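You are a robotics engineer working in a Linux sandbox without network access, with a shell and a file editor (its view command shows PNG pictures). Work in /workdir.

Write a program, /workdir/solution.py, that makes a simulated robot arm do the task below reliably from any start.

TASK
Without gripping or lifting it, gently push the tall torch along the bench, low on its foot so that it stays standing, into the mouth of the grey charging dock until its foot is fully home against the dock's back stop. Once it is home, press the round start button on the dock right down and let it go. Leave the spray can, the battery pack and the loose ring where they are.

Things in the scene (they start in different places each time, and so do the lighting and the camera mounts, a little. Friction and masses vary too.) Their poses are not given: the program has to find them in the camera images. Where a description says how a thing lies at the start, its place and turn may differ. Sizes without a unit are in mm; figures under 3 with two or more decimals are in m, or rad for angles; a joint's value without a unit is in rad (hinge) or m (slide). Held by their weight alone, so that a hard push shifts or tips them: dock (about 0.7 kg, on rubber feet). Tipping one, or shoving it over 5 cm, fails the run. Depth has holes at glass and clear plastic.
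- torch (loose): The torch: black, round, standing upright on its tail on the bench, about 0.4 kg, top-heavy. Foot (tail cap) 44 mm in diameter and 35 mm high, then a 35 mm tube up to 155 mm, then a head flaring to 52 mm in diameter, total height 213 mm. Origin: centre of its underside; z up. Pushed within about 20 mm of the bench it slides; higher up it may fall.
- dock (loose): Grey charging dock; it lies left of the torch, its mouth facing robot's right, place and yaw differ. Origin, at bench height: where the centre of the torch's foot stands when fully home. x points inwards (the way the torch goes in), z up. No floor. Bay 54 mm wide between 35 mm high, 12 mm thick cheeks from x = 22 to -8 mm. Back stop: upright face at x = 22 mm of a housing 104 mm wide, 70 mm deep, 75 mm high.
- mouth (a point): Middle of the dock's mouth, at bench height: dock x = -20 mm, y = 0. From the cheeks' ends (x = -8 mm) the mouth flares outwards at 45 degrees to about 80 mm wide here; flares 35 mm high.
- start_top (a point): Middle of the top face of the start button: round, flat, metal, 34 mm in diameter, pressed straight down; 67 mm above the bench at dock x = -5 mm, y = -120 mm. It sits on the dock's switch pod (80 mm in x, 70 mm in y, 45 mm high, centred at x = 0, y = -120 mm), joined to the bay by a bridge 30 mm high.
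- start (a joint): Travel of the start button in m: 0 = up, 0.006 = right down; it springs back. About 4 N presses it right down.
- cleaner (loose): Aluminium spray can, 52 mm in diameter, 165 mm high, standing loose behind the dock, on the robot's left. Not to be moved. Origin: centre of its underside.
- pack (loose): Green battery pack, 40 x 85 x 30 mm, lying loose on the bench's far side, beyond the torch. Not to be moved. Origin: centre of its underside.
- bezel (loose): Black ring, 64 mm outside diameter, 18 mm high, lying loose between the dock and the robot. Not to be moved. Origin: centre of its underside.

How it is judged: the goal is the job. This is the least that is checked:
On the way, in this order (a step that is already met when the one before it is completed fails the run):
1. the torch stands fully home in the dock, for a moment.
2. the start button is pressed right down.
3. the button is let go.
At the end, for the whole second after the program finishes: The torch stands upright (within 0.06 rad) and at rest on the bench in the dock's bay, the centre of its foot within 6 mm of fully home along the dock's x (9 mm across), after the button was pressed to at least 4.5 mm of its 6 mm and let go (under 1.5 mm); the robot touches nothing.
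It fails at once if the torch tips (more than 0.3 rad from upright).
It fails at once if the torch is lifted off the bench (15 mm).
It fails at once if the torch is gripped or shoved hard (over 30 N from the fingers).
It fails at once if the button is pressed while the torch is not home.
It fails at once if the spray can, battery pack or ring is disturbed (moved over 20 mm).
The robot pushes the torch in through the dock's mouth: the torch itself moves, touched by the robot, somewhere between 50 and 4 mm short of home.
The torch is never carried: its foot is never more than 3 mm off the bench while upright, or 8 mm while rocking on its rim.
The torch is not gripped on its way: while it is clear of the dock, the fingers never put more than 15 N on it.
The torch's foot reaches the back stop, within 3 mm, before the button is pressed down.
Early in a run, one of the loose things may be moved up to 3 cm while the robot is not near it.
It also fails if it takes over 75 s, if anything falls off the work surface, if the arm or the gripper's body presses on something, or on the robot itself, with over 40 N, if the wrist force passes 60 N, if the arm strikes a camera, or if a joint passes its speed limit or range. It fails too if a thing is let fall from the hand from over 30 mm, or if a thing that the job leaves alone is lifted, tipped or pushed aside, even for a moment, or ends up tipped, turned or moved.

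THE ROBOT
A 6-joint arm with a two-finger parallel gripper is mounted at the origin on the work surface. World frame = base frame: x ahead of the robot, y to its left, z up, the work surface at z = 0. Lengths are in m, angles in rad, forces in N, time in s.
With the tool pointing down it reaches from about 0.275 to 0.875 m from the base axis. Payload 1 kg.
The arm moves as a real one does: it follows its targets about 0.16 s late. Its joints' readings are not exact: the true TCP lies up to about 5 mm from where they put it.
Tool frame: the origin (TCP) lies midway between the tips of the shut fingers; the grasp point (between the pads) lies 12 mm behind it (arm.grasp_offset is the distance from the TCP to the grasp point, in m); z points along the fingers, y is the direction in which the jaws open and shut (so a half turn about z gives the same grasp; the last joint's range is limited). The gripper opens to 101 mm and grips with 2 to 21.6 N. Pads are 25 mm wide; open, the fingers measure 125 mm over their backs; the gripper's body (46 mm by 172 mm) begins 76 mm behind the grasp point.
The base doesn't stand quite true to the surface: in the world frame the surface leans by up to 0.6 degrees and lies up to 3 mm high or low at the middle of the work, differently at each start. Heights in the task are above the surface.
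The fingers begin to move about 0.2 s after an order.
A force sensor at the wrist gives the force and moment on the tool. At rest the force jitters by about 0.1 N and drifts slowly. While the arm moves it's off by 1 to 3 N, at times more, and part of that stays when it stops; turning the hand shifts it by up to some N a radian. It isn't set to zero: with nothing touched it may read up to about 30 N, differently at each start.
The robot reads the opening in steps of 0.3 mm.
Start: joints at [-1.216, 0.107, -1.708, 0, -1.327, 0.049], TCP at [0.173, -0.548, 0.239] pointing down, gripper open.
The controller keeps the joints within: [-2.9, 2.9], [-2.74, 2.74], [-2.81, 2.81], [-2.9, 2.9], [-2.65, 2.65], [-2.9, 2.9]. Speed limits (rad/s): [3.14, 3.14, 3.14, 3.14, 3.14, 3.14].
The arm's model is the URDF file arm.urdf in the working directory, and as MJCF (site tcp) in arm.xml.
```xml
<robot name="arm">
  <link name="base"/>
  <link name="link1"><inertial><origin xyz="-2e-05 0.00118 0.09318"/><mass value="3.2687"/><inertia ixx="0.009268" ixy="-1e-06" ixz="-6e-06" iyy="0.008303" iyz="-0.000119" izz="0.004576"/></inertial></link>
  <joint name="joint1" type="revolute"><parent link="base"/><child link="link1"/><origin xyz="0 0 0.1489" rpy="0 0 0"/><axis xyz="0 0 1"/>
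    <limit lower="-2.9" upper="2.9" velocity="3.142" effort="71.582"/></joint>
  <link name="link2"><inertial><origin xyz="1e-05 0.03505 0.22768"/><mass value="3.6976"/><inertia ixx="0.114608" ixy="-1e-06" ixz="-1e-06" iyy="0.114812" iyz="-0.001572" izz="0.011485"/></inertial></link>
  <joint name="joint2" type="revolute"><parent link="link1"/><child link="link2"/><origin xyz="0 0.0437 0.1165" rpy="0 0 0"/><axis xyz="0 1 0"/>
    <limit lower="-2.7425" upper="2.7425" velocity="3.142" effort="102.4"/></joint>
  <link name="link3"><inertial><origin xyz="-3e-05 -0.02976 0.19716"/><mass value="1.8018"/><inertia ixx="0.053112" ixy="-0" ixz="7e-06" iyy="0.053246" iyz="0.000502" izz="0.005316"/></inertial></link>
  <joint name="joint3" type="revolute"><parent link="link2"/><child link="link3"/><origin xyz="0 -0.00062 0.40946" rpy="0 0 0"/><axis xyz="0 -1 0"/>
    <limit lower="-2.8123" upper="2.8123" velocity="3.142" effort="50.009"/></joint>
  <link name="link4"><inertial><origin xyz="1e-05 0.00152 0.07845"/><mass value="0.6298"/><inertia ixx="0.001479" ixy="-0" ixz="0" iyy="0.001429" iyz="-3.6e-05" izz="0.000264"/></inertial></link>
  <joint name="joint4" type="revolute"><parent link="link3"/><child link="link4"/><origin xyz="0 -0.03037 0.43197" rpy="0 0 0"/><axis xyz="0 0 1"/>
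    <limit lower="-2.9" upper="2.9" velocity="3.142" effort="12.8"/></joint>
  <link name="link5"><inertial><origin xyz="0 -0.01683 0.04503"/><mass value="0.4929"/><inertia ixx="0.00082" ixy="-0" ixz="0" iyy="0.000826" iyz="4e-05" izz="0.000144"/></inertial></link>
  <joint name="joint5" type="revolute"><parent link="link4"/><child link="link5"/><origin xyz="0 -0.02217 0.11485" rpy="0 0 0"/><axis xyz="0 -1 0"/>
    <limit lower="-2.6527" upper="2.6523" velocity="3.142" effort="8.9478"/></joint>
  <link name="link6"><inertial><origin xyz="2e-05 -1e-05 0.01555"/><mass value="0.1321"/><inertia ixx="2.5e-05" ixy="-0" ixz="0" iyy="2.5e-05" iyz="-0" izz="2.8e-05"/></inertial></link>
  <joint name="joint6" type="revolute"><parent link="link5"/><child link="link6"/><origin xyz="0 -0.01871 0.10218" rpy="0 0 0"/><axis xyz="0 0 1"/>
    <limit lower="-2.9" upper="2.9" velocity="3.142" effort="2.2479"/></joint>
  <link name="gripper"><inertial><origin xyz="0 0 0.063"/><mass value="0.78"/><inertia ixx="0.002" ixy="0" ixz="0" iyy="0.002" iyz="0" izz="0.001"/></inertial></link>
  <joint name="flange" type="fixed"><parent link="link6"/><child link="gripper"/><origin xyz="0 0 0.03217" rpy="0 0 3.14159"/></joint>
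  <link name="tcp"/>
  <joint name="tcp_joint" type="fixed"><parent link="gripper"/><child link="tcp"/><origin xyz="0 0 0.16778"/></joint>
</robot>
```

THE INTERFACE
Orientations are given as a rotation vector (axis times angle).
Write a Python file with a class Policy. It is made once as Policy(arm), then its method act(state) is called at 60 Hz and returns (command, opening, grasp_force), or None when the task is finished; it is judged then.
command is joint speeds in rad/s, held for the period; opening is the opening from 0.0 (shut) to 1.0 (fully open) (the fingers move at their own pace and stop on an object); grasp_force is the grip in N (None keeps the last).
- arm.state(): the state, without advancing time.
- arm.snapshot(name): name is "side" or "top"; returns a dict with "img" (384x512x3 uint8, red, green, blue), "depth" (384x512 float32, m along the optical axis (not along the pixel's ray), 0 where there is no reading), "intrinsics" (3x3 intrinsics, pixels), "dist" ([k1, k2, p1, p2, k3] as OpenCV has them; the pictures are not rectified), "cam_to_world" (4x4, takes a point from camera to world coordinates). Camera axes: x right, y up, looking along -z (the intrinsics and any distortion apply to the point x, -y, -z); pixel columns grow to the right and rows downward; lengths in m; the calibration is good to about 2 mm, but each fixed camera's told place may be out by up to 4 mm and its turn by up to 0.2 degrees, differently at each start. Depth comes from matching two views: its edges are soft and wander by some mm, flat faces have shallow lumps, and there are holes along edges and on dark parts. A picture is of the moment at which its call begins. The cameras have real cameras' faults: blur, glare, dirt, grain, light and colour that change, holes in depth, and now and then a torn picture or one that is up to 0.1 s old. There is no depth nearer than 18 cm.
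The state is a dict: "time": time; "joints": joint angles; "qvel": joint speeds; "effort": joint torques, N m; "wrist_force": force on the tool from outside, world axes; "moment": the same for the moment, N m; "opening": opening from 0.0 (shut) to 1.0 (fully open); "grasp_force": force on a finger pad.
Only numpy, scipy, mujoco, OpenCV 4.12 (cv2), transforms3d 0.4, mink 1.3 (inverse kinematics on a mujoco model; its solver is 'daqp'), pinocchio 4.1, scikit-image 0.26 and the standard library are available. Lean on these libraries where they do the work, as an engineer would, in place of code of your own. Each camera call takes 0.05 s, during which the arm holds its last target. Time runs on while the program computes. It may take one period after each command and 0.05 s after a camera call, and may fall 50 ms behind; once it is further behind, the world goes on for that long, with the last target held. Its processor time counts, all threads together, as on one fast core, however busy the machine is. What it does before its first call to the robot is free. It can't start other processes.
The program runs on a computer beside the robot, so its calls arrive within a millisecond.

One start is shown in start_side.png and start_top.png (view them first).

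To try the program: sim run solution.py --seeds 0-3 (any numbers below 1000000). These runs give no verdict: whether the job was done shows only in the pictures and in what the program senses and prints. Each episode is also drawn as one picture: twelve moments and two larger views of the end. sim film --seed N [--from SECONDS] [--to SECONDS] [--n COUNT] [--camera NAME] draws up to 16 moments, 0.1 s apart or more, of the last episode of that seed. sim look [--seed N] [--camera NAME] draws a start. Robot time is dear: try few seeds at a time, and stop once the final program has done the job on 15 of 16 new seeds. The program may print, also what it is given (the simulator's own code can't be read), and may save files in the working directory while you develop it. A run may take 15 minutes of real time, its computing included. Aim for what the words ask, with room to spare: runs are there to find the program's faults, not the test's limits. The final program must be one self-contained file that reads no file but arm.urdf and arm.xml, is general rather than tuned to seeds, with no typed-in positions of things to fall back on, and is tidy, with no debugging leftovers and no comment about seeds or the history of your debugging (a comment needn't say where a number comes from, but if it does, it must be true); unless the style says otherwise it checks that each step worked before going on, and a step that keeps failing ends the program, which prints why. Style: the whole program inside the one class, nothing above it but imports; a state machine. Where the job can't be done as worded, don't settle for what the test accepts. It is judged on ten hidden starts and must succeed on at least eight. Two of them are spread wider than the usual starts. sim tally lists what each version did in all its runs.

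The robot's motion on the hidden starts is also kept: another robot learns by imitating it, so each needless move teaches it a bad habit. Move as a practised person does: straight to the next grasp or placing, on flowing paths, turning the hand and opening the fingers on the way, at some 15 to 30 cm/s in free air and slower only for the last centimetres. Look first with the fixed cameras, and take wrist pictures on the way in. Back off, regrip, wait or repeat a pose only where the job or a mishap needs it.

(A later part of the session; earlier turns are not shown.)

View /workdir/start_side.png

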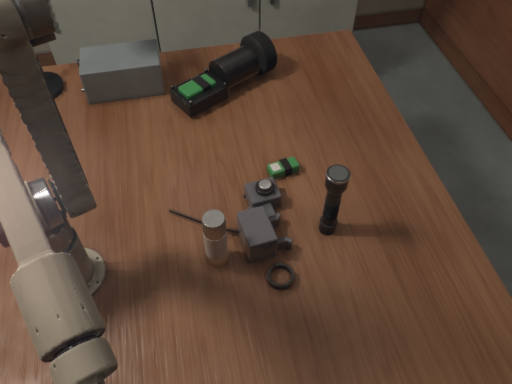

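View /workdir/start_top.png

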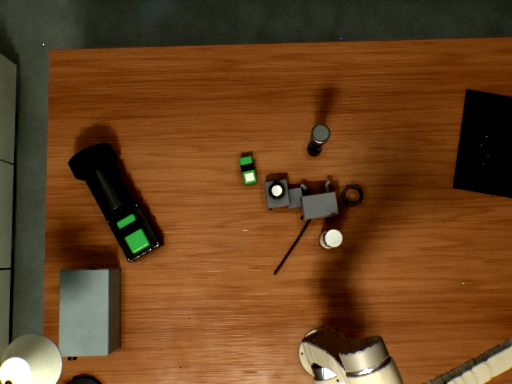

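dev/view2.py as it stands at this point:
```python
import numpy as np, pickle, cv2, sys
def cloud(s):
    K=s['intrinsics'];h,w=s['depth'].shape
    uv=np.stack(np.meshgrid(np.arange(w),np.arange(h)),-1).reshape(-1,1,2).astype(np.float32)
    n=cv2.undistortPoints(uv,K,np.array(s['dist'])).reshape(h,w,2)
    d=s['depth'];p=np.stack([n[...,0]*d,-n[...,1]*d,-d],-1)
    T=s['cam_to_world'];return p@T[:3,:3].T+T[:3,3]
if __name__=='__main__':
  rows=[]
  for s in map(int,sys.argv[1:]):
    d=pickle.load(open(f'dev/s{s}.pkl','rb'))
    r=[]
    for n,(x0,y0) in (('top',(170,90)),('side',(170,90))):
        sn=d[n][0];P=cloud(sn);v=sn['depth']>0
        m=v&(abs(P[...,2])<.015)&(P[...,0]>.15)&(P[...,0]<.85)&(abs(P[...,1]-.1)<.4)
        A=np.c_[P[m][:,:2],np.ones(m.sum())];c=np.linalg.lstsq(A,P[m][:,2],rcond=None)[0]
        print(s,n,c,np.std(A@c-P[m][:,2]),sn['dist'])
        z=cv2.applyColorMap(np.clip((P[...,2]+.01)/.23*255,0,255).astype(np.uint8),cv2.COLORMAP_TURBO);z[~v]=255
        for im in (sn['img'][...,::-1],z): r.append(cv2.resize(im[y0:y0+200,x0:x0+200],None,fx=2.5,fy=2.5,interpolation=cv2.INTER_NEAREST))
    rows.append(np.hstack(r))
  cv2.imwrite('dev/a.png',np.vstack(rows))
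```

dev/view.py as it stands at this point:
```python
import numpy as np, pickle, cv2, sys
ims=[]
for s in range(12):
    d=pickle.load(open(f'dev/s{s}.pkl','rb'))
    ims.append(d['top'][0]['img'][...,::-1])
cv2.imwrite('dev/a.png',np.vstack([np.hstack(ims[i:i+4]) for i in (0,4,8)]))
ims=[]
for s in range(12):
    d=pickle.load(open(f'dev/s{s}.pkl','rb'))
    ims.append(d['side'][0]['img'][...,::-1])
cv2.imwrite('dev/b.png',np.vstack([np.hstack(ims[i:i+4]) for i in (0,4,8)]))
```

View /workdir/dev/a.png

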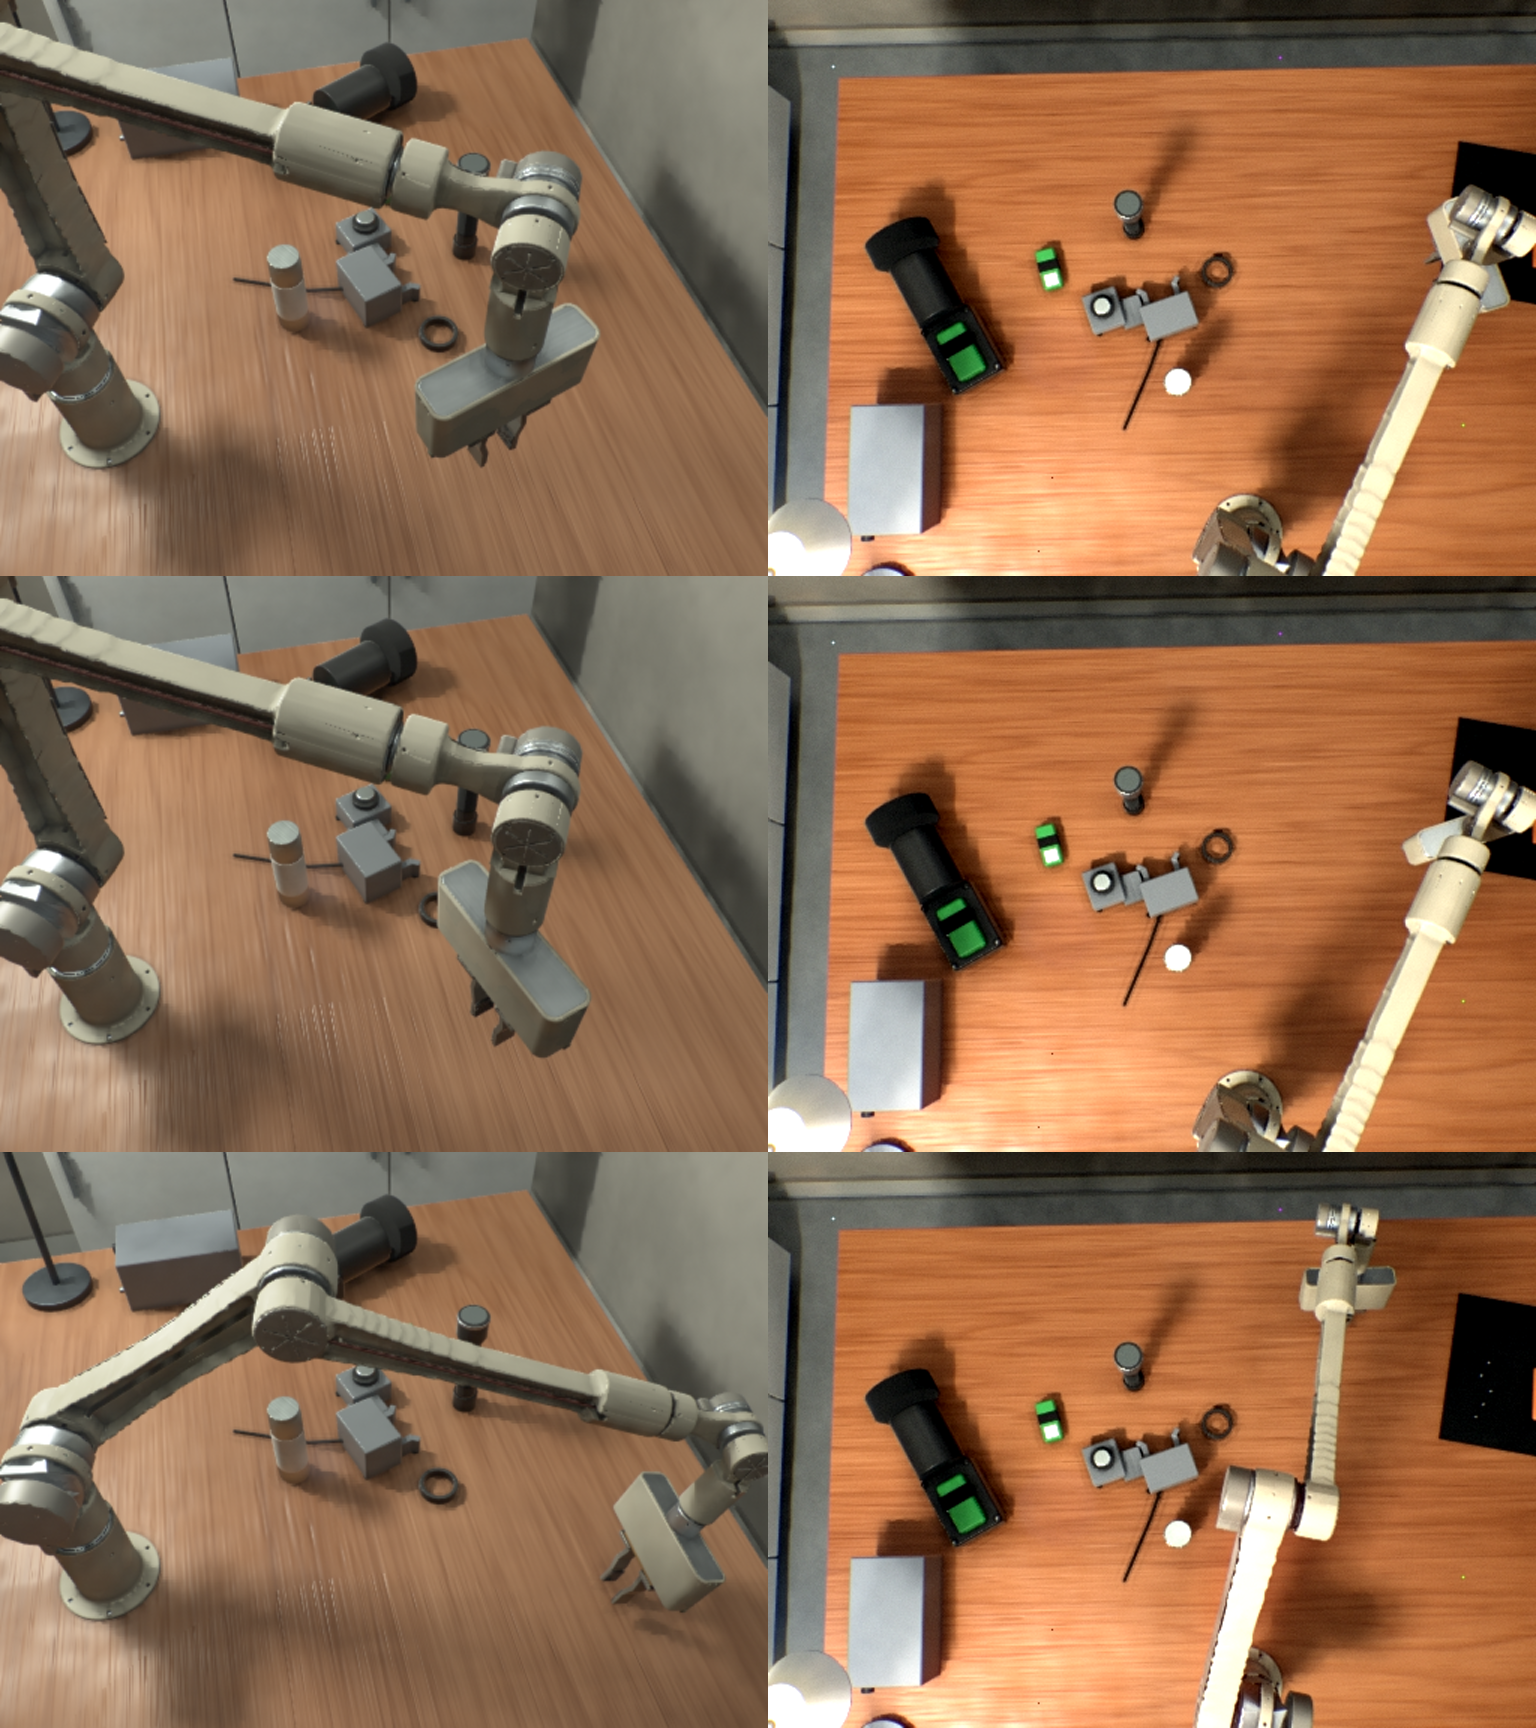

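```bash
cd /workdir; cat > dev/v4.py <<'E'
import pickle,numpy as np,cv2
L,P=pickle.load(open('dev/probe.pkl','rb'))
def c(im,x,y,r=45): return cv2.resize((255*(im[y-r:y+r,x-r:x+r,::-1]/255)**.7).astype(np.uint8),(600,600),interpolation=cv2.INTER_CUBIC)
d=pickle.load(open('dev/s7.pkl','rb'));e=pickle.load(open('dev/s6.pkl','rb'))
cv2.imwrite('dev/a.png',np.vstack([np.hstack([c(P[0][0]['img'],332,290,35),c(P[1][0]['img'],332,290,35),c(P[2][0]['img'],425,280,35)]),
np.hstack([c(d['side'][0]['img'],250,165),c(d['top'][0]['img'],240,205),c(e['side'][0]['img'],345,190)])]))
E
python dev/v4.py; python dev/view2.py 1 >/tmp/o; cat /tmp/o; python dev/v4.py
```

View /workdir/dev/a.png

View /workdir/pics/film_13_1.png

```text
1 top [-0.00874303  0.00282155  0.0107582 ] 0.004279659462414596 [-0.0024  0.      0.      0.      0.    ]
1 side [-0.01072645 -0.0012933   0.00402838] 0.003248811944820843 [0. 0. 0. 0. 0.]
```

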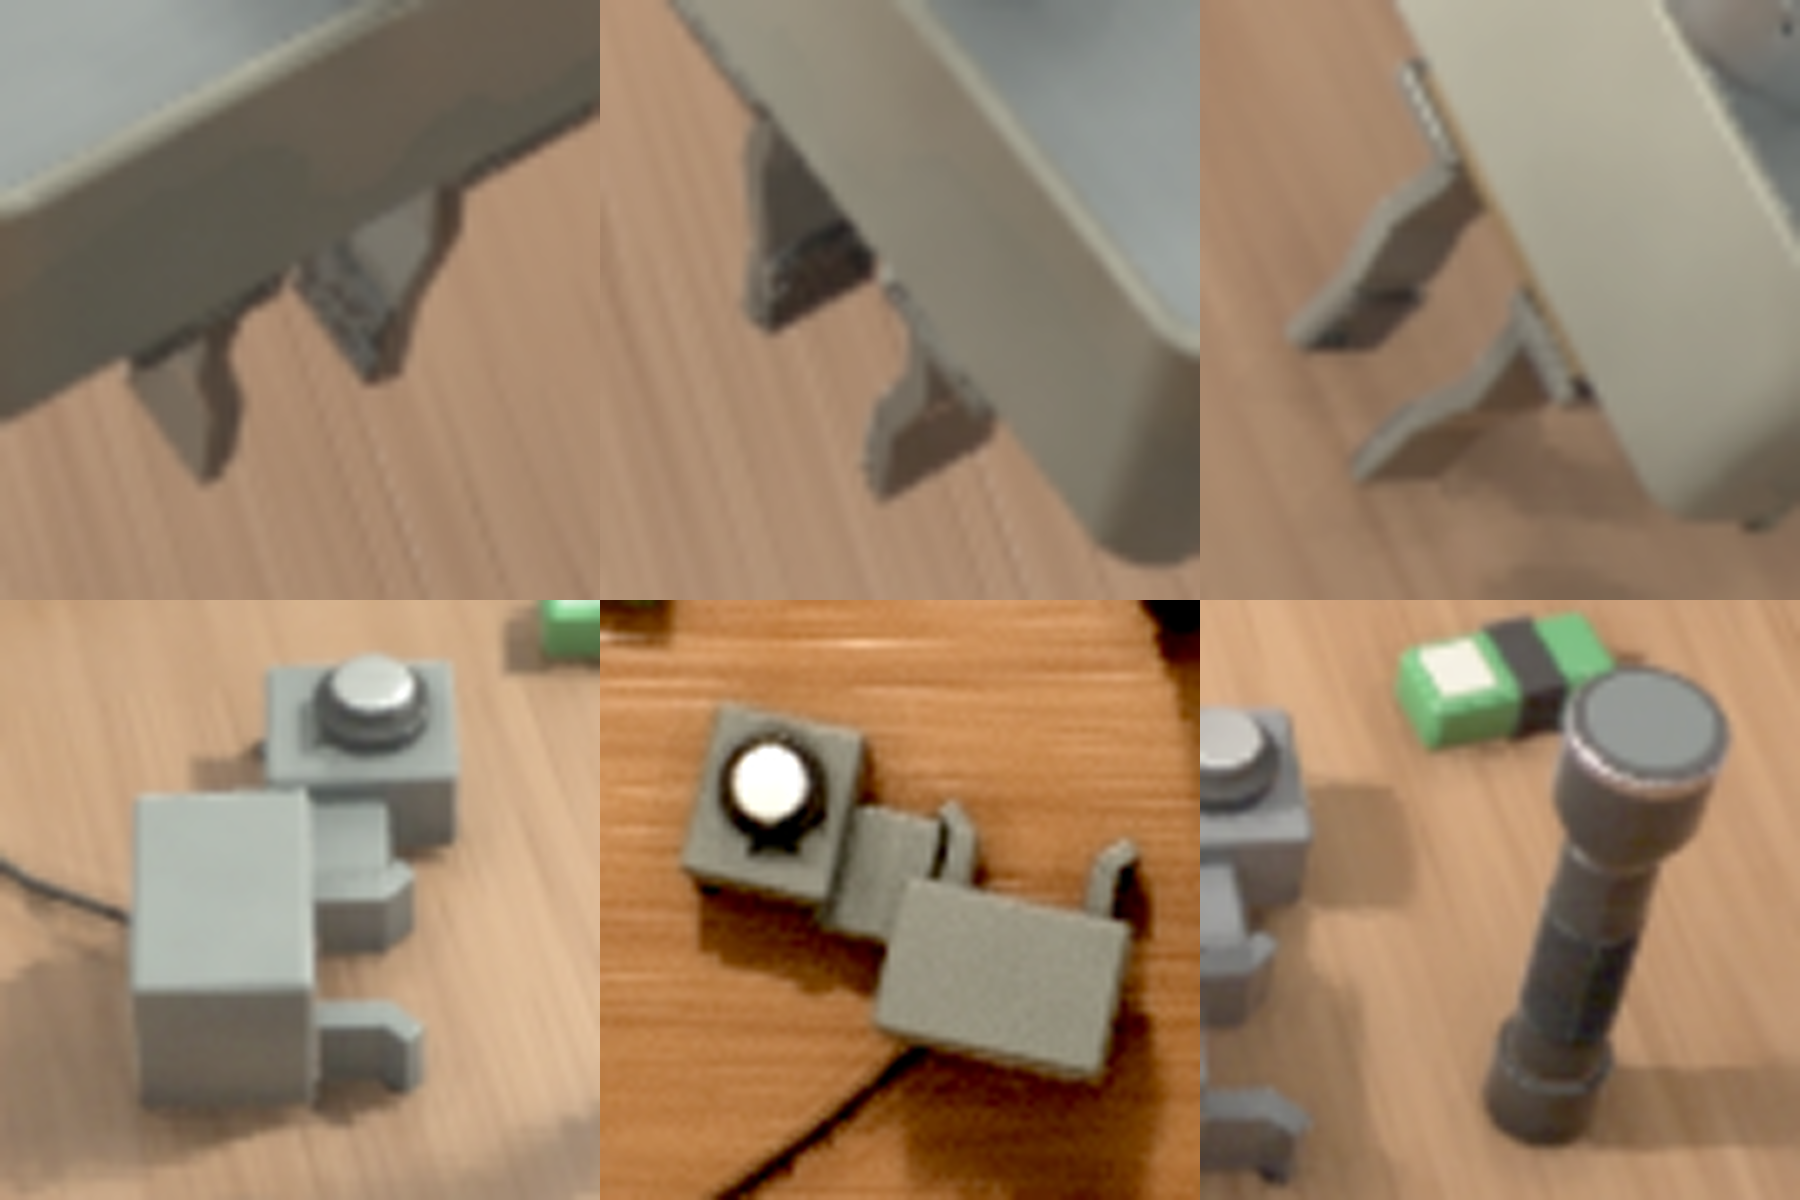

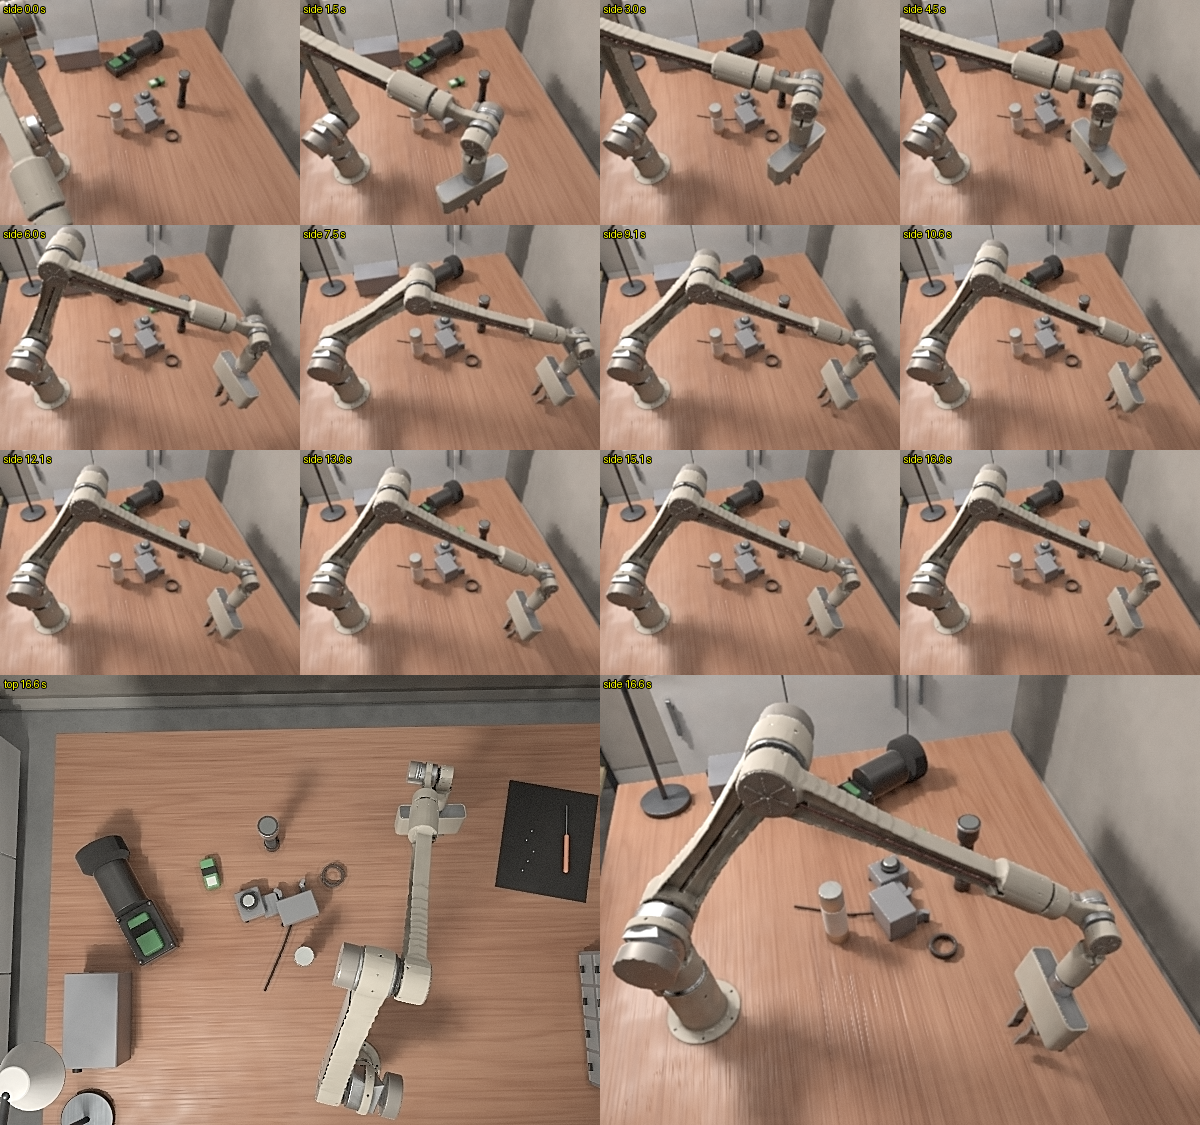

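```bash
cd /workdir; cat > dev/vision.txt <<'E'
    # ------------------------------------------------------------------ cameras

    def _picture(self, name):
        """Take a picture; 'pose' is the camera's pose over the levelled bench."""
        shot = self.arm.snapshot(name)
        shot["dist"] = np.asarray(shot["dist"], float)
        shot["pose"] = self.levelling.get(name, np.eye(4)) @ shot["cam_to_world"]
        return shot

    @staticmethod
    def _cloud(shot):
        v, u = np.nonzero(shot["depth"] > 0)
        d = shot["depth"][v, u]
        K, k1 = shot["intrinsics"], shot["dist"][0]
        x, y = (u - K[0, 2]) / K[0, 0], (v - K[1, 2]) / K[1, 1]
        scale = d / (1 + k1 * (x * x + y * y))
        return np.c_[x * scale, -y * scale, -d] @ shot["pose"][:3, :3].T + shot["pose"][:3, 3]

    @staticmethod
    def _project(shot, points):
        local = (points - shot["pose"][:3, 3]) @ shot["pose"][:3, :3] * [1, -1, -1]
        return cv2.projectPoints(local, np.zeros(3), np.zeros(3), shot["intrinsics"], shot["dist"])[0][:, 0]

    def _level(self, name, shot):
        """Fit the bench plane; return it and the points in reach, with z measured from it."""
        cloud = self._cloud(shot)
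        radius = np.hypot(cloud[:, 0], cloud[:, 1])
        cloud = cloud[(radius > self.REACH[0]) & (radius < self.REACH[1]) & (cloud[:, 0] > 0)]
        flat = cloud[np.abs(cloud[:, 2]) < 0.02][::5]
        if len(flat) < 500:
            return None, None
        A = np.c_[flat[:, :2], np.ones(len(flat))]
        keep = np.ones(len(flat), bool)
        for _ in range(3):
            plane = np.linalg.lstsq(A[keep], flat[keep, 2], rcond=None)[0]
            keep = np.abs(A @ plane - flat[:, 2]) < 0.009
        move = np.eye(4)
        move[:3, :3] = Rotation.from_rotvec([-plane[1], plane[0], 0]).as_matrix()
        move[2, 3] = -plane[2]
        self.levelling[name] = move
        shot["pose"] = move @ shot["cam_to_world"]
        return plane, cloud @ move[:3, :3].T + move[:3, 3]

    # ------------------------------------------------------- rough search in depth

    def _density(self, points, low, high):
        """Bird's-eye count of the points whose height is between low and high."""
        points = points[(points[:, 2] > low) & (points[:, 2] < high)]
        size = int(2 * self.REACH[1] / self.CELL) + 3
        cells = self._cell(points[:, :2]).clip(0, size - 1)
        return np.bincount(cells[:, 0] * size + cells[:, 1], minlength=size * size).reshape(size, size).astype(np.float32)

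    def _cell(self, xy):
        return np.rint((xy + self.REACH[1]) / self.CELL).astype(int)

    def _peaks(self, grid, count):
        """Places of the highest, well separated peaks of a bird's-eye grid."""
        grid, found = grid.copy(), []
        while len(found) < count and grid.max() > 0:
            i, j = np.unravel_index(grid.argmax(), grid.shape)
            found.append(np.array([i, j]) * self.CELL - self.REACH[1])
            cv2.circle(grid, (int(j), int(i)), int(0.07 / self.CELL), 0, -1)
        return found

    def _torch_candidates(self, points):
        """Slim things that stand alone and end at the torch's height."""
        head = self._density(points, 0.185, 0.235) + 0.05 * self._density(points, 0.09, 0.185)
        above = cv2.blur(self._density(points, 0.26, 0.60), (25, 25))
        score = cv2.GaussianBlur(head, (0, 0), 4) - 2 * cv2.blur(head, (41, 41)) - 4 * above
        return [np.r_[xy, 0.0] for xy in self._peaks(score, 2)]

    def _dock_candidate(self, points):
        """The pose, at any yaw, at which the housing, pod and bare bench best match the heights."""
        total = cv2.blur(self._density(points, -0.03, 0.30), (3, 3)) + 0.2
        housing, pod, bench = (cv2.blur(self._density(points, *band), (3, 3)) / total
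                               for band in ((0.060, 0.090), (0.033, 0.072), (-0.03, 0.02)))

        def patch(xs, ys):
            return np.stack(np.meshgrid(xs, ys), -1).reshape(-1, 2) * 1e-3

        middle = np.array([0.057, 0.0])
        parts = ((housing, patch(range(29, 86, 14), range(-45, 46, 15))),
                 (pod, patch(range(-32, 33, 16), range(-147, -92, 18))),
                 (bench, np.r_[patch([107], range(-50, 51, 20)), patch(range(20, 100, 15), [67]),
                               patch([-55, 57], range(-150, -85, 15)), patch(range(-40, 41, 20), [-170])]))
        yaws = np.arange(-np.pi, np.pi, np.pi / 36)
        turns = Rotation.from_euler("z", yaws[:, None]).as_matrix()[:, :2, :2]
        shifts = patch(range(-15, 16, 5), range(-15, 16, 5))
        best, pose = 0.0, None
        for centre in self._peaks(cv2.blur(housing, (15, 15)), 5):
            shares = []
            for grid, spots in parts:
                xy = ((spots - middle) @ turns.transpose(0, 2, 1))[:, None] + (centre + shifts)[None, :, None]
                cells = self._cell(xy).clip(0, len(grid) - 1)
                shares.append(grid[cells[..., 0], cells[..., 1]].mean(-1))
            score = np.prod(shares, axis=0)
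            i, j = np.unravel_index(score.argmax(), score.shape)
            if score[i, j] > best:
                best, pose = score[i, j], np.r_[centre + shifts[j] - turns[i] @ middle, yaws[i]]
        return pose

    # ------------------------------------------------------- fine fit to the edges

    @staticmethod
    def _line(a, b):
        """Points and tangents along a straight edge given in mm."""
        a, b = np.array(a, float), np.array(b, float)
        count = max(2, int(np.linalg.norm(b - a) / 7))
        along = (np.arange(count)[:, None] + 0.5) / count
        return np.c_[(a + along * (b - a)) * 1e-3, np.tile((b - a) / np.linalg.norm(b - a), (count, 1))]

    @staticmethod
    def _arc(x, y, z, radius, angles):
        """Points and tangents along a level circular edge given in mm."""
        c, s = np.cos(angles), np.sin(angles)
        return np.c_[np.c_[x + radius * c, y + radius * s, z + 0 * c] * 1e-3, -s, c, 0 * c]

    def _dock_edges(self, eye):
        """The dock's edges that can be seen from eye, both in the dock's frame."""
        edges = self.dock_wireframe
        boxes = np.array(self.DOCK_BOXES) * 1e-3
        ray = (eye - edges[:, :3])[:, None]
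        near = (boxes[:, 0::2] + 5e-4 - edges[:, None, :3]) / ray
        far = (boxes[:, 1::2] - 5e-4 - edges[:, None, :3]) / ray
        hidden = np.minimum(near, far).max(-1).clip(0) < np.maximum(near, far).min(-1)
        return edges[~hidden.any(1)]

    def _build_dock_wireframe(self):
        edges = [self._arc(*self.BUTTON * 1e3, 17, np.linspace(0, 2 * np.pi, 20, endpoint=False))]
        for x0, x1, y0, y1, _, top in self.DOCK_BOXES[:2]:
            corners = [(x0, y0), (x1, y0), (x1, y1), (x0, y1)]
            for a, b in zip(corners, corners[1:] + corners[:1]):
                edges += [self._line((*a, top), (*b, top)), self._line((*a, 4), (*a, top))]
        for y in (-39, -27, 27, 39):
            edges.append(self._line((-8, y, 35), (22, y, 35)))
        return np.vstack(edges)

    def _torch_edges(self, eye):
        """The torch's outline as seen from eye, both in the torch's frame."""
        facing = np.arctan2(eye[1], eye[0])
        edges = [self._arc(0, 0, 213, 26, facing + np.linspace(-1.6, 1.6, 15) + np.pi),
                 self._arc(0, 0, 213, 26, facing + np.linspace(-1.4, 1.4, 9)),
                 self._arc(0, 0, 0, 22, facing + np.linspace(-1.3, 1.3, 11))]
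        slope = np.hypot(eye[0], eye[1]) / eye[2]
        for radius, low, high in ((22, 2, 33), (17.5, 45, 155 - 20 / max(slope, 0.2)), (26, 187, 211)):
            for side in (facing - np.pi / 2, facing + np.pi / 2):
                x, y = radius * np.cos(side), radius * np.sin(side)
                edges.append(self._line((x, y, low), (x, y, high)))
        return np.vstack(edges)

    def _fit(self, shot, model, pose, span, turn=0.0):
        """Best (x, y, yaw) within span and turn of pose for a model's edges, and how well they match (0..1)."""
        pose = np.array(pose, float)
        tensor = None
        while True:
            rot = Rotation.from_euler("z", pose[2]).as_matrix()
            origin = np.r_[pose[:2], 0.0]
            edges = model((shot["pose"][:3, 3] - origin) @ rot)
            points, tangents = edges[:, :3] @ rot.T + origin, edges[:, 3:] @ rot.T
            pivot = points.mean(0)
            nudges = [np.zeros(3), tangents, [1, 0, 0], [0, 1, 0], np.cross([0, 0, 1], points - pivot)]
            pixels = self._project(shot, np.vstack([points + 1e-3 * np.asarray(n) for n in nudges]))
            pixels = pixels.reshape(5, -1, 2)
            rates = (pixels[1:] - pixels[0]) * 1e3
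            if tensor is None:
                tensor, corner = self._edge_tensor(shot, pixels[0], 8 + np.abs(rates[1:3]).max() * span * 1.5)
                if tensor is None:
                    return pose, 0.0
            steps = np.linspace(-span, span, 2 * int(np.clip(span / 0.003, 3, 14)) + 1)
            angles = np.linspace(-turn, turn, 5 if turn else 1)
            moves = np.stack(np.meshgrid(steps, steps, angles), -1).reshape(-1, 3).astype(np.float32)
            u, v = ((2 * (pixels[0, :, k] - corner[k]) + 0.5).astype(np.float32)
                    + moves @ (2 * rates[1:, :, k]).astype(np.float32) for k in (0, 1))
            sampled = cv2.remap(tensor, u, v, cv2.INTER_LINEAR)
            direction = 2 * np.arctan2(rates[0, :, 1], rates[0, :, 0])
            weights = -np.c_[np.cos(direction), np.sin(direction)].astype(np.float32) / len(points)
            scores = sampled.reshape(len(moves), -1) @ weights.ravel()
            dx, dy, dyaw = moves[scores.argmax()].astype(float)
            pose += [dx - dyaw * (origin[1] - pivot[1]), dy + dyaw * (origin[0] - pivot[0]), dyaw]
            if span < 0.0015:
                return pose, float(scores.max())
            span, turn = steps[1] - steps[0], turn / 2.5

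    @staticmethod
    def _edge_tensor(shot, pixels, margin):
        """Edge strength and doubled-angle direction around pixels, at twice the resolution."""
        low = np.maximum(pixels.min(0) - margin, 0).astype(int)
        high = np.maximum(pixels.max(0) + margin, 0).astype(int)
        crop = shot["img"][low[1]:high[1], low[0]:high[0]]
        if min(crop.shape[:2]) < 8:
            return None, low
        crop = cv2.resize(np.sqrt(crop.astype(np.float32) + 4), None, fx=2, fy=2, interpolation=cv2.INTER_CUBIC)
        crop = cv2.GaussianBlur(crop, (0, 0), 1.0)
        gx, gy = cv2.Sobel(crop, -1, 1, 0), cv2.Sobel(crop, -1, 0, 1)
        xx, yy, xy = (cv2.transform(g, np.ones((1, 3))) for g in (gx * gx, gy * gy, gx * gy))
        strength = np.sqrt(xx + yy) + 1e-3
        norm = strength * (strength + np.percentile(strength[::4, ::4], 90))
        return cv2.merge([(xx - yy) / norm, 2 * xy / norm]), low
E
cat > dev/tv.py <<'E'
import numpy as np,cv2,pickle,time,sys
from scipy.spatial.transform import Rotation
cv2.setNumThreads(1)
np.set_printoptions(precision=1,suppress=True,linewidth=200)
exec('''class V:
    REACH=(0.25,0.92);CELL=0.005;BUTTON=np.array([-.005,-.12,.067])
    DOCK_BOXES=((22,92,-52,52,0,75),(-40,40,-155,-85,0,45),(-8,22,27,39,0,35),(-8,22,-39,-27,0,35))
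'''+open('dev/vision.txt').read())
ims=[]
for s in range(12):
  d=pickle.load(open(f'dev/s{s}.pkl','rb'))
  for k in range(3):
    v=V();v.levelling={};v.dock_wireframe=v._build_dock_wireframe()
    class A:
        def snapshot(s,n): return dict(d[n][k])
    v.arm=A();t=time.process_time()
    sh={n:v._picture(n) for n in('top','side')};lv={n:v._level(n,sh[n]) for n in sh}
    t1=time.process_time()
    pts=np.vstack([lv[n][1] for n in sh]);tc=v._torch_candidates(pts);dc=v._dock_candidate(pts);t2=time.process_time()
    T={n:v._fit(sh[n],v._torch_edges,tc[0],.025) for n in sh};D={n:v._fit(sh[n],v._dock_edges,dc,.012,.1) for n in sh};t3=time.process_time()
    T2=[v._fit(sh[n],v._torch_edges,tc[1],.025)[1] for n in sh]
    rel={n:Rotation.from_euler('z',-D[n][0][2]).apply(np.r_[T[n][0][:2]-D[n][0][:2],0])[:2]*1e3 for n in sh}
    print(s,'T',T['top'][0][:2]*1e3,'c',(tc[0]-T['top'][0])[:2]*1e3,'s',(T['side'][0]-T['top'][0])[:2]*1e3,'D',D['top'][0]*[1e3,1e3,57.3],'c',(dc-D['top'][0])*[1e3,1e3,57.3],'s',(D['side'][0]-D['top'][0])*[1e3,1e3,57.3],'rel',rel['top'],np.array([T[n][1] for n in sh]+[D[n][1] for n in sh]+T2)*100,'z',np.array([lv[n][0]@[.6,.1,1] for n in sh])*1e3,np.array([t1-t,t2-t1,t3-t2])*1e3 if s==1 else '')
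    if k==0 and s in (0,4,8,9,11,3):
      for n in sh:
        uv=[]
        for m,p in((v._torch_edges,T[n][0]),(v._dock_edges,D[n][0])):
            r=Rotation.from_euler('z',p[2]).as_matrix();o=np.r_[p[:2],0];uv.append(v._project(sh[n],m((sh[n]['pose'][:3,3]-o)@r)[:,:3]@r.T+o))
        uv=np.vstack(uv);c=((uv.min(0)+uv.max(0))/2-65).astype(int)
        im=cv2.resize(sh[n]['img'][c[1]:c[1]+130,c[0]:c[0]+130,::-1],None,fx=4,fy=4,interpolation=cv2.INTER_CUBIC)
        for q in (uv-c+.5)*4-.5: cv2.circle(im,tuple(np.rint(q).astype(int).tolist()),1,(0,255,0),-1)
        ims.append(im)
cv2.imwrite('dev/a.png',np.vstack([np.hstack(ims[i:i+4]) for i in(0,4,8)]))
E
OMP_NUM_THREADS=1 python dev/tv.py
```

View /workdir/dev/a.png

```text
0 T [564.6  60.1] c [-14.6 -10.1] s [-4.2 -0.3] D [459.6 140.5 160. ] c [-1.  0.  0.] s [-3.   0.   0.7] rel [-126.2   39.7] [55.9 56.3 33.2 45.6 58.5 34.3] z [ 6.5 -1.8] 
0 T [564.4  60.1] c [ -9.4 -20.1] s [-4.2 -0.3] D [459.2 140.2 160. ] c [-0.7 -4.7  0. ] s [-2.7  0.   0.7] rel [-126.2   39.2] [56.2 58.  33.2 44.3 58.7 22.9] z [ 6.7 -1.7] 
0 T [564.2  59.7] c [-14.2  -9.7] s [-3.8  0. ] D [459.1 140.4 159.6] c [-0.5  0.1  0.5] s [-2.6  0.1  1.1] rel [-126.7   38.9] [55.4 56.4 32.5 45.5 59.  22.6] z [ 6.6 -1.8] 
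1 T [619.5 221. ] c [ -4.5 -26. ] s [  5.2 -10.4] D [ 482.6  169.  -161.7] c [ 5.9 -4.5  1.7] s [  4.9 -11.3  -0.5] rel [-146.3   -6.4] [63.2 66.9 40.3 40.4 36.2 18.1] z [ 6.4 -2.7] [30.6 46.1 12.3]
1 T [618.8 219.2] c [ -3.8 -29.2] s [ 5.9 -8.7] D [ 482.3  168.7 -161.7] c [ 6.3 -4.2  1.7] s [  5.2 -10.6  -0.5] rel [-145.5   -5.1] [59.8 64.1 41.  40.7 35.5 18.1] z [ 6.5 -2.8] [28.1 45.2 12.9]
1 T [618.5 219.2] c [ -3.5 -29.2] s [ 6.3 -8.7] D [ 482.6  169.  -161.7] c [ 5.9 -4.5  1.7] s [  4.9 -11.3  -0.5] rel [-144.7   -5. ] [58.8 64.9 40.4 40.7 36.  18.4] z [ 6.2 -2.7] [23.8 45.9 14.4]
2 T [655.6 134.4] c [-15.6  -9.4] s [-2.8  1.7] D [533.4 195.1 163.3] c [1.7 0.2 1.7] s [-0.   1.3  0.6] rel [-134.6   23. ] [59.6 59.8 36.1 42.8 41.1 28.6] z [4.1 0.2] 
2 T [655.8 134.2] c [-10.8 -14.2] s [-2.8  2.4] D [533.4 194.4 163.3] c [1.7 0.8 1.7] s [-0.   2.   0.6] rel [-134.5   22.4] [59.  59.8 36.9 42.8 40.9 17.2] z [3.8 0.2] 
2 T [655.8 133.9] c [-10.8 -13.9] s [-2.8  2.8] D [532.7 195.4 163.3] c [ 2.4 -0.2  1.7] s [0.6 1.  0.6] rel [-135.6   23.5] [59.8 60.  35.9 42.8 40.9 17.5] z [3.9 0.2] 
3 T [639.7   6.6] c [-9.7 -6.6] s [2.1 5.2] D [ 486.3   -6.2 -176.5] c [-4.3  1.2 -3.6] s [ 0.2  2.  -0.7] rel [-153.9   -3.3] [51.2 63.4 38.6 39.6 43.1 21.5] z [ 1.2 -5.5] 
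3 T [639.7   6.5] c [ -9.7 -11.5] s [2.1 5.6] D [ 486.6   -6.2 -176.5] c [-4.6  1.2 -3.6] s [-0.1  2.  -0.7] rel [-153.6   -3.1] [52.8 63.2 39.4 39.6 43.5 22.5] z [ 1.3 -5.4] 
3 T [639.5   6.8] c [ -4.5 -11.8] s [2.1 4.9] D [ 486.6   -5.8 -176.3] c [ 5.2 -4.2  1.3] s [-0.3  1.5 -0.9] rel [-153.4   -2.7] [54.  63.6 39.7 39.4 42.3 22.9] z [ 1.5 -5.4] 
4 T [693.9  91.1] c [-13.9 -11.1] s [0.3 2.4] D [562.5 117.8 163.8] c [2.6 2.4 1.3] s [-0.1  0.7 -0.5] rel [-133.6  -11.1] [66.7 57.4 39.4 37.5 55.2 19.4] z [1.9 1.5] 
4 T [693.9  91.1] c [-13.9 -11.1] s [0.  2.1] D [561.6 117.5 163.3] c [-3.   3.1 -3.3] s [0.5 0.7 0. ] rel [-134.3  -12.7] [65.5 58.  39.4 37.7 53.8 16.6] z [1.8 1.6] 
4 T [693.8  91.1] c [-18.8 -11.1] s [0.3 2.4] D [562.2 117.5 163.6] c [-3.6  3.  -3.6] s [-0.1  1.  -0.2] rel [-133.7  -12. ] [65.4 57.8 38.4 37.7 53.9 15.7] z [1.8 1.8] 
5 T [659.2 228.5] c [-14.2 -13.5] s [ 0.7 -0.3] D [500.9 242.5 171.2] c [ 0.2 -2.4 -1.1] s [ 0.5 -3.   0.6] rel [-158.6  -10.6] [58.8 57.8 37.  36.6 48.1 14.8] z [3.6 2.9] 
5 T [658.9 228.5] c [-13.9 -13.5] s [ 1.  -0.3] D [500.7 242.7 171. ] c [6.1 2.4 4. ] s [ 1.1 -3.4  0.7] rel [-158.5  -10.8] [59.6 57.4 37.  35.8 47.4 17.4] z [3.7 3.1] 
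5 T [659.  228.4] c [ -9.  -18.4] s [1. 0.] D [500.6 242.5 171.2] c [ 0.6 -2.4 -1.1] s [ 1.5 -3.   0.6] rel [-158.7  -10.5] [59.6 58.6 36.9 37.  48.  17.2] z [3.8 2.8] 
6 T [675.8  35.8] c [-10.8 -10.8] s [4.5 5.9] D [561.2  59.6 175.7] c [ 0.6  0.4 -0.7] s [ 3.5  3.9 -1.1] rel [-116.1   15.2] [57.  57.  35.2 41.2 50.9 23. ] z [ 5.9 -0.9] 
6 T [675.4  35.4] c [-10.4 -10.4] s [4.9 6.2] D [560.8  58.6 175.7] c [ 0.9  1.4 -0.7] s [ 4.6  5.4 -0.7] rel [-116.    14.5] [57.7 57.3 36.1 41.2 50.2 22.6] z [ 6.  -0.9] 
6 T [675.6  35.2] c [-15.6  -5.2] s [4.5 6.3] D [561.2  59.6 175.7] c [ 5.6  0.4 -0.7] s [ 3.5  3.9 -1.1] rel [-116.    15.8] [55.6 56.1 35.8 41.1 49.7 22.4] z [ 5.9 -0.9] 
7 T [600.4 120.4] c [-10.4 -10.4] s [0.3 5.2] D [465.2 184.5 169.3] c [1.  5.6 0.7] s [-1.   4.1  0. ] rel [-144.8   37.9] [61.1 54.6 36.6 44.5 52.2 18. ] z [5.6 0.3] 
7 T [600.4 120.4] c [-10.4 -10.4] s [0.3 5.2] D [465.2 184.5 169.3] c [1.  0.6 0.7] s [-1.   4.1  0. ] rel [-144.8   37.9] [60.5 54.2 35.8 44.2 54.1 16.7] z [5.9 0.2] 
7 T [600.4 120.4] c [-10.4 -10.4] s [0.7 5.6] D [465.  184.3 169. ] c [-4.9  5.9 -4. ] s [-0.8  4.3  0. ] rel [-145.1   36.9] [61.  53.8 36.9 44.4 53.4 17.3] z [5.6 0.1] 
8 T [562.2 170.8] c [-12.2 -20.8] s [-1.7 -5.2] D [ 445.3  136.3 -168.3] c [4.7 3.4 3.3] s [-2.5 -7.1 -0.7] rel [-121.4  -10.2] [50.9 64.9 43.2 42.4 51.2 21.4] z [ 4.2 -0.1] 
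8 T [562.2 171.2] c [-12.2 -21.2] s [-1.7 -5.6] D [ 445.7  136.3 -168.3] c [ 0.5 -1.4 -1.7] s [-2.7 -7.  -0.6] rel [-121.1  -10.5] [50.3 65.  43.3 42.5 50.9 21.8] z [ 4.3 -0.2] 
8 T [562.5 170.8] c [-12.5 -20.8] s [-2.1 -5.2] D [ 445.3  136.  -168.3] c [ 0.8 -1.1 -1.7] s [-2.3 -6.7 -0.6] rel [-121.8  -10.3] [52.8 64.4 45.3 42.5 51.6 20.4] z [ 4.  -0.2] 
9 T [670.3 108.2] c [-15.3 -13.2] s [-8.3  4.9] D [ 536.6  126.7 -168.4] c [-5.4 -1.8 -1.6] s [-9.9  1.7 -0.5] rel [-127.3   45. ] [53.5 65.2 37.6 42.6 42.8 25.9] z [ 0.5 -4.2] 
9 T [670.1 108.3] c [-20.1  -8.3] s [-8.3  4.5] D [ 535.5  126.  -168.9] c [-4.4 -1.1 -1.1] s [-8.8  2.3  0. ] rel [-128.7   43.4] [54.8 63.8 35.9 42.5 46.1 25.8] z [ 0.3 -4.2] 
9 T [669.8 108.3] c [-19.8  -8.3] s [-8.   4.5] D [ 534.8  125.7 -168.9] c [-3.7 -0.8 -1.1] s [-8.1  2.7  0. ] rel [-129.1   43.1] [52.5 63.8 36.4 42.6 44.4 25.8] z [ 0.6 -4.2] 
10 T [715.8  47.4] c [-20.8  -2.4] s [-5.2  5.9] D [572.1  47.5 166.3] c [-2.1  2.8 -1.3] s [-3.   3.  -0.1] rel [-139.6  -34.1] [59.8 63.2 39.9 43.8 56.2 18.9] z [-7.9  4.2] 
10 T [716.   47.6] c [-16.   -7.6] s [-5.2  5.6] D [572.5  47.6 166.6] c [-2.4  2.6 -1.6] s [-3.3  2.9 -0.5] rel [-139.6  -33.2] [60.7 64.2 39.9 43.8 57.  19.4] z [-8.   4.3] 
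10 T [716.2  47.6] c [-21.2  -7.6] s [-5.2  5.6] D [572.5  47.6 166.6] c [-2.4  2.6 -1.6] s [-3.3  2.9 -0.5] rel [-139.8  -33.3] [59.7 63.8 39.9 44.  56.5 19.8] z [-7.9  4.3] 
11 T [574.5  41.8] c [ -4.5 -11.8] s [4.2 1. ] D [439.9 131.6 160.7] c [ 3.6 -1.1 -0.7] s [ 6.  -0.4  0. ] rel [-156.7   40.2] [65.7 66.5 39.2 42.3 54.  25.8] z [-5.6  0.9] 
11 T [572.8  42.4] c [ -2.8 -17.4] s [5.9 0.7] D [440.7 131.4 161.2] c [ 2.9  4.1 -1.1] s [ 5.2 -0.2 -0.5] rel [-153.7   41.6] [66.  68.8 37.4 42.3 57.3 26.8] z [-5.5  0.9] 
11 T [572.8  42.4] c [ -2.8 -17.4] s [5.9 0.7] D [439.7 131.2 160.5] c [ 3.9  4.3 -0.5] s [ 6.2 -0.   0.2] rel [-155.2   39.3] [67.1 69.1 36.9 40.9 61.5 21.1] z [-5.4  1. ]
```

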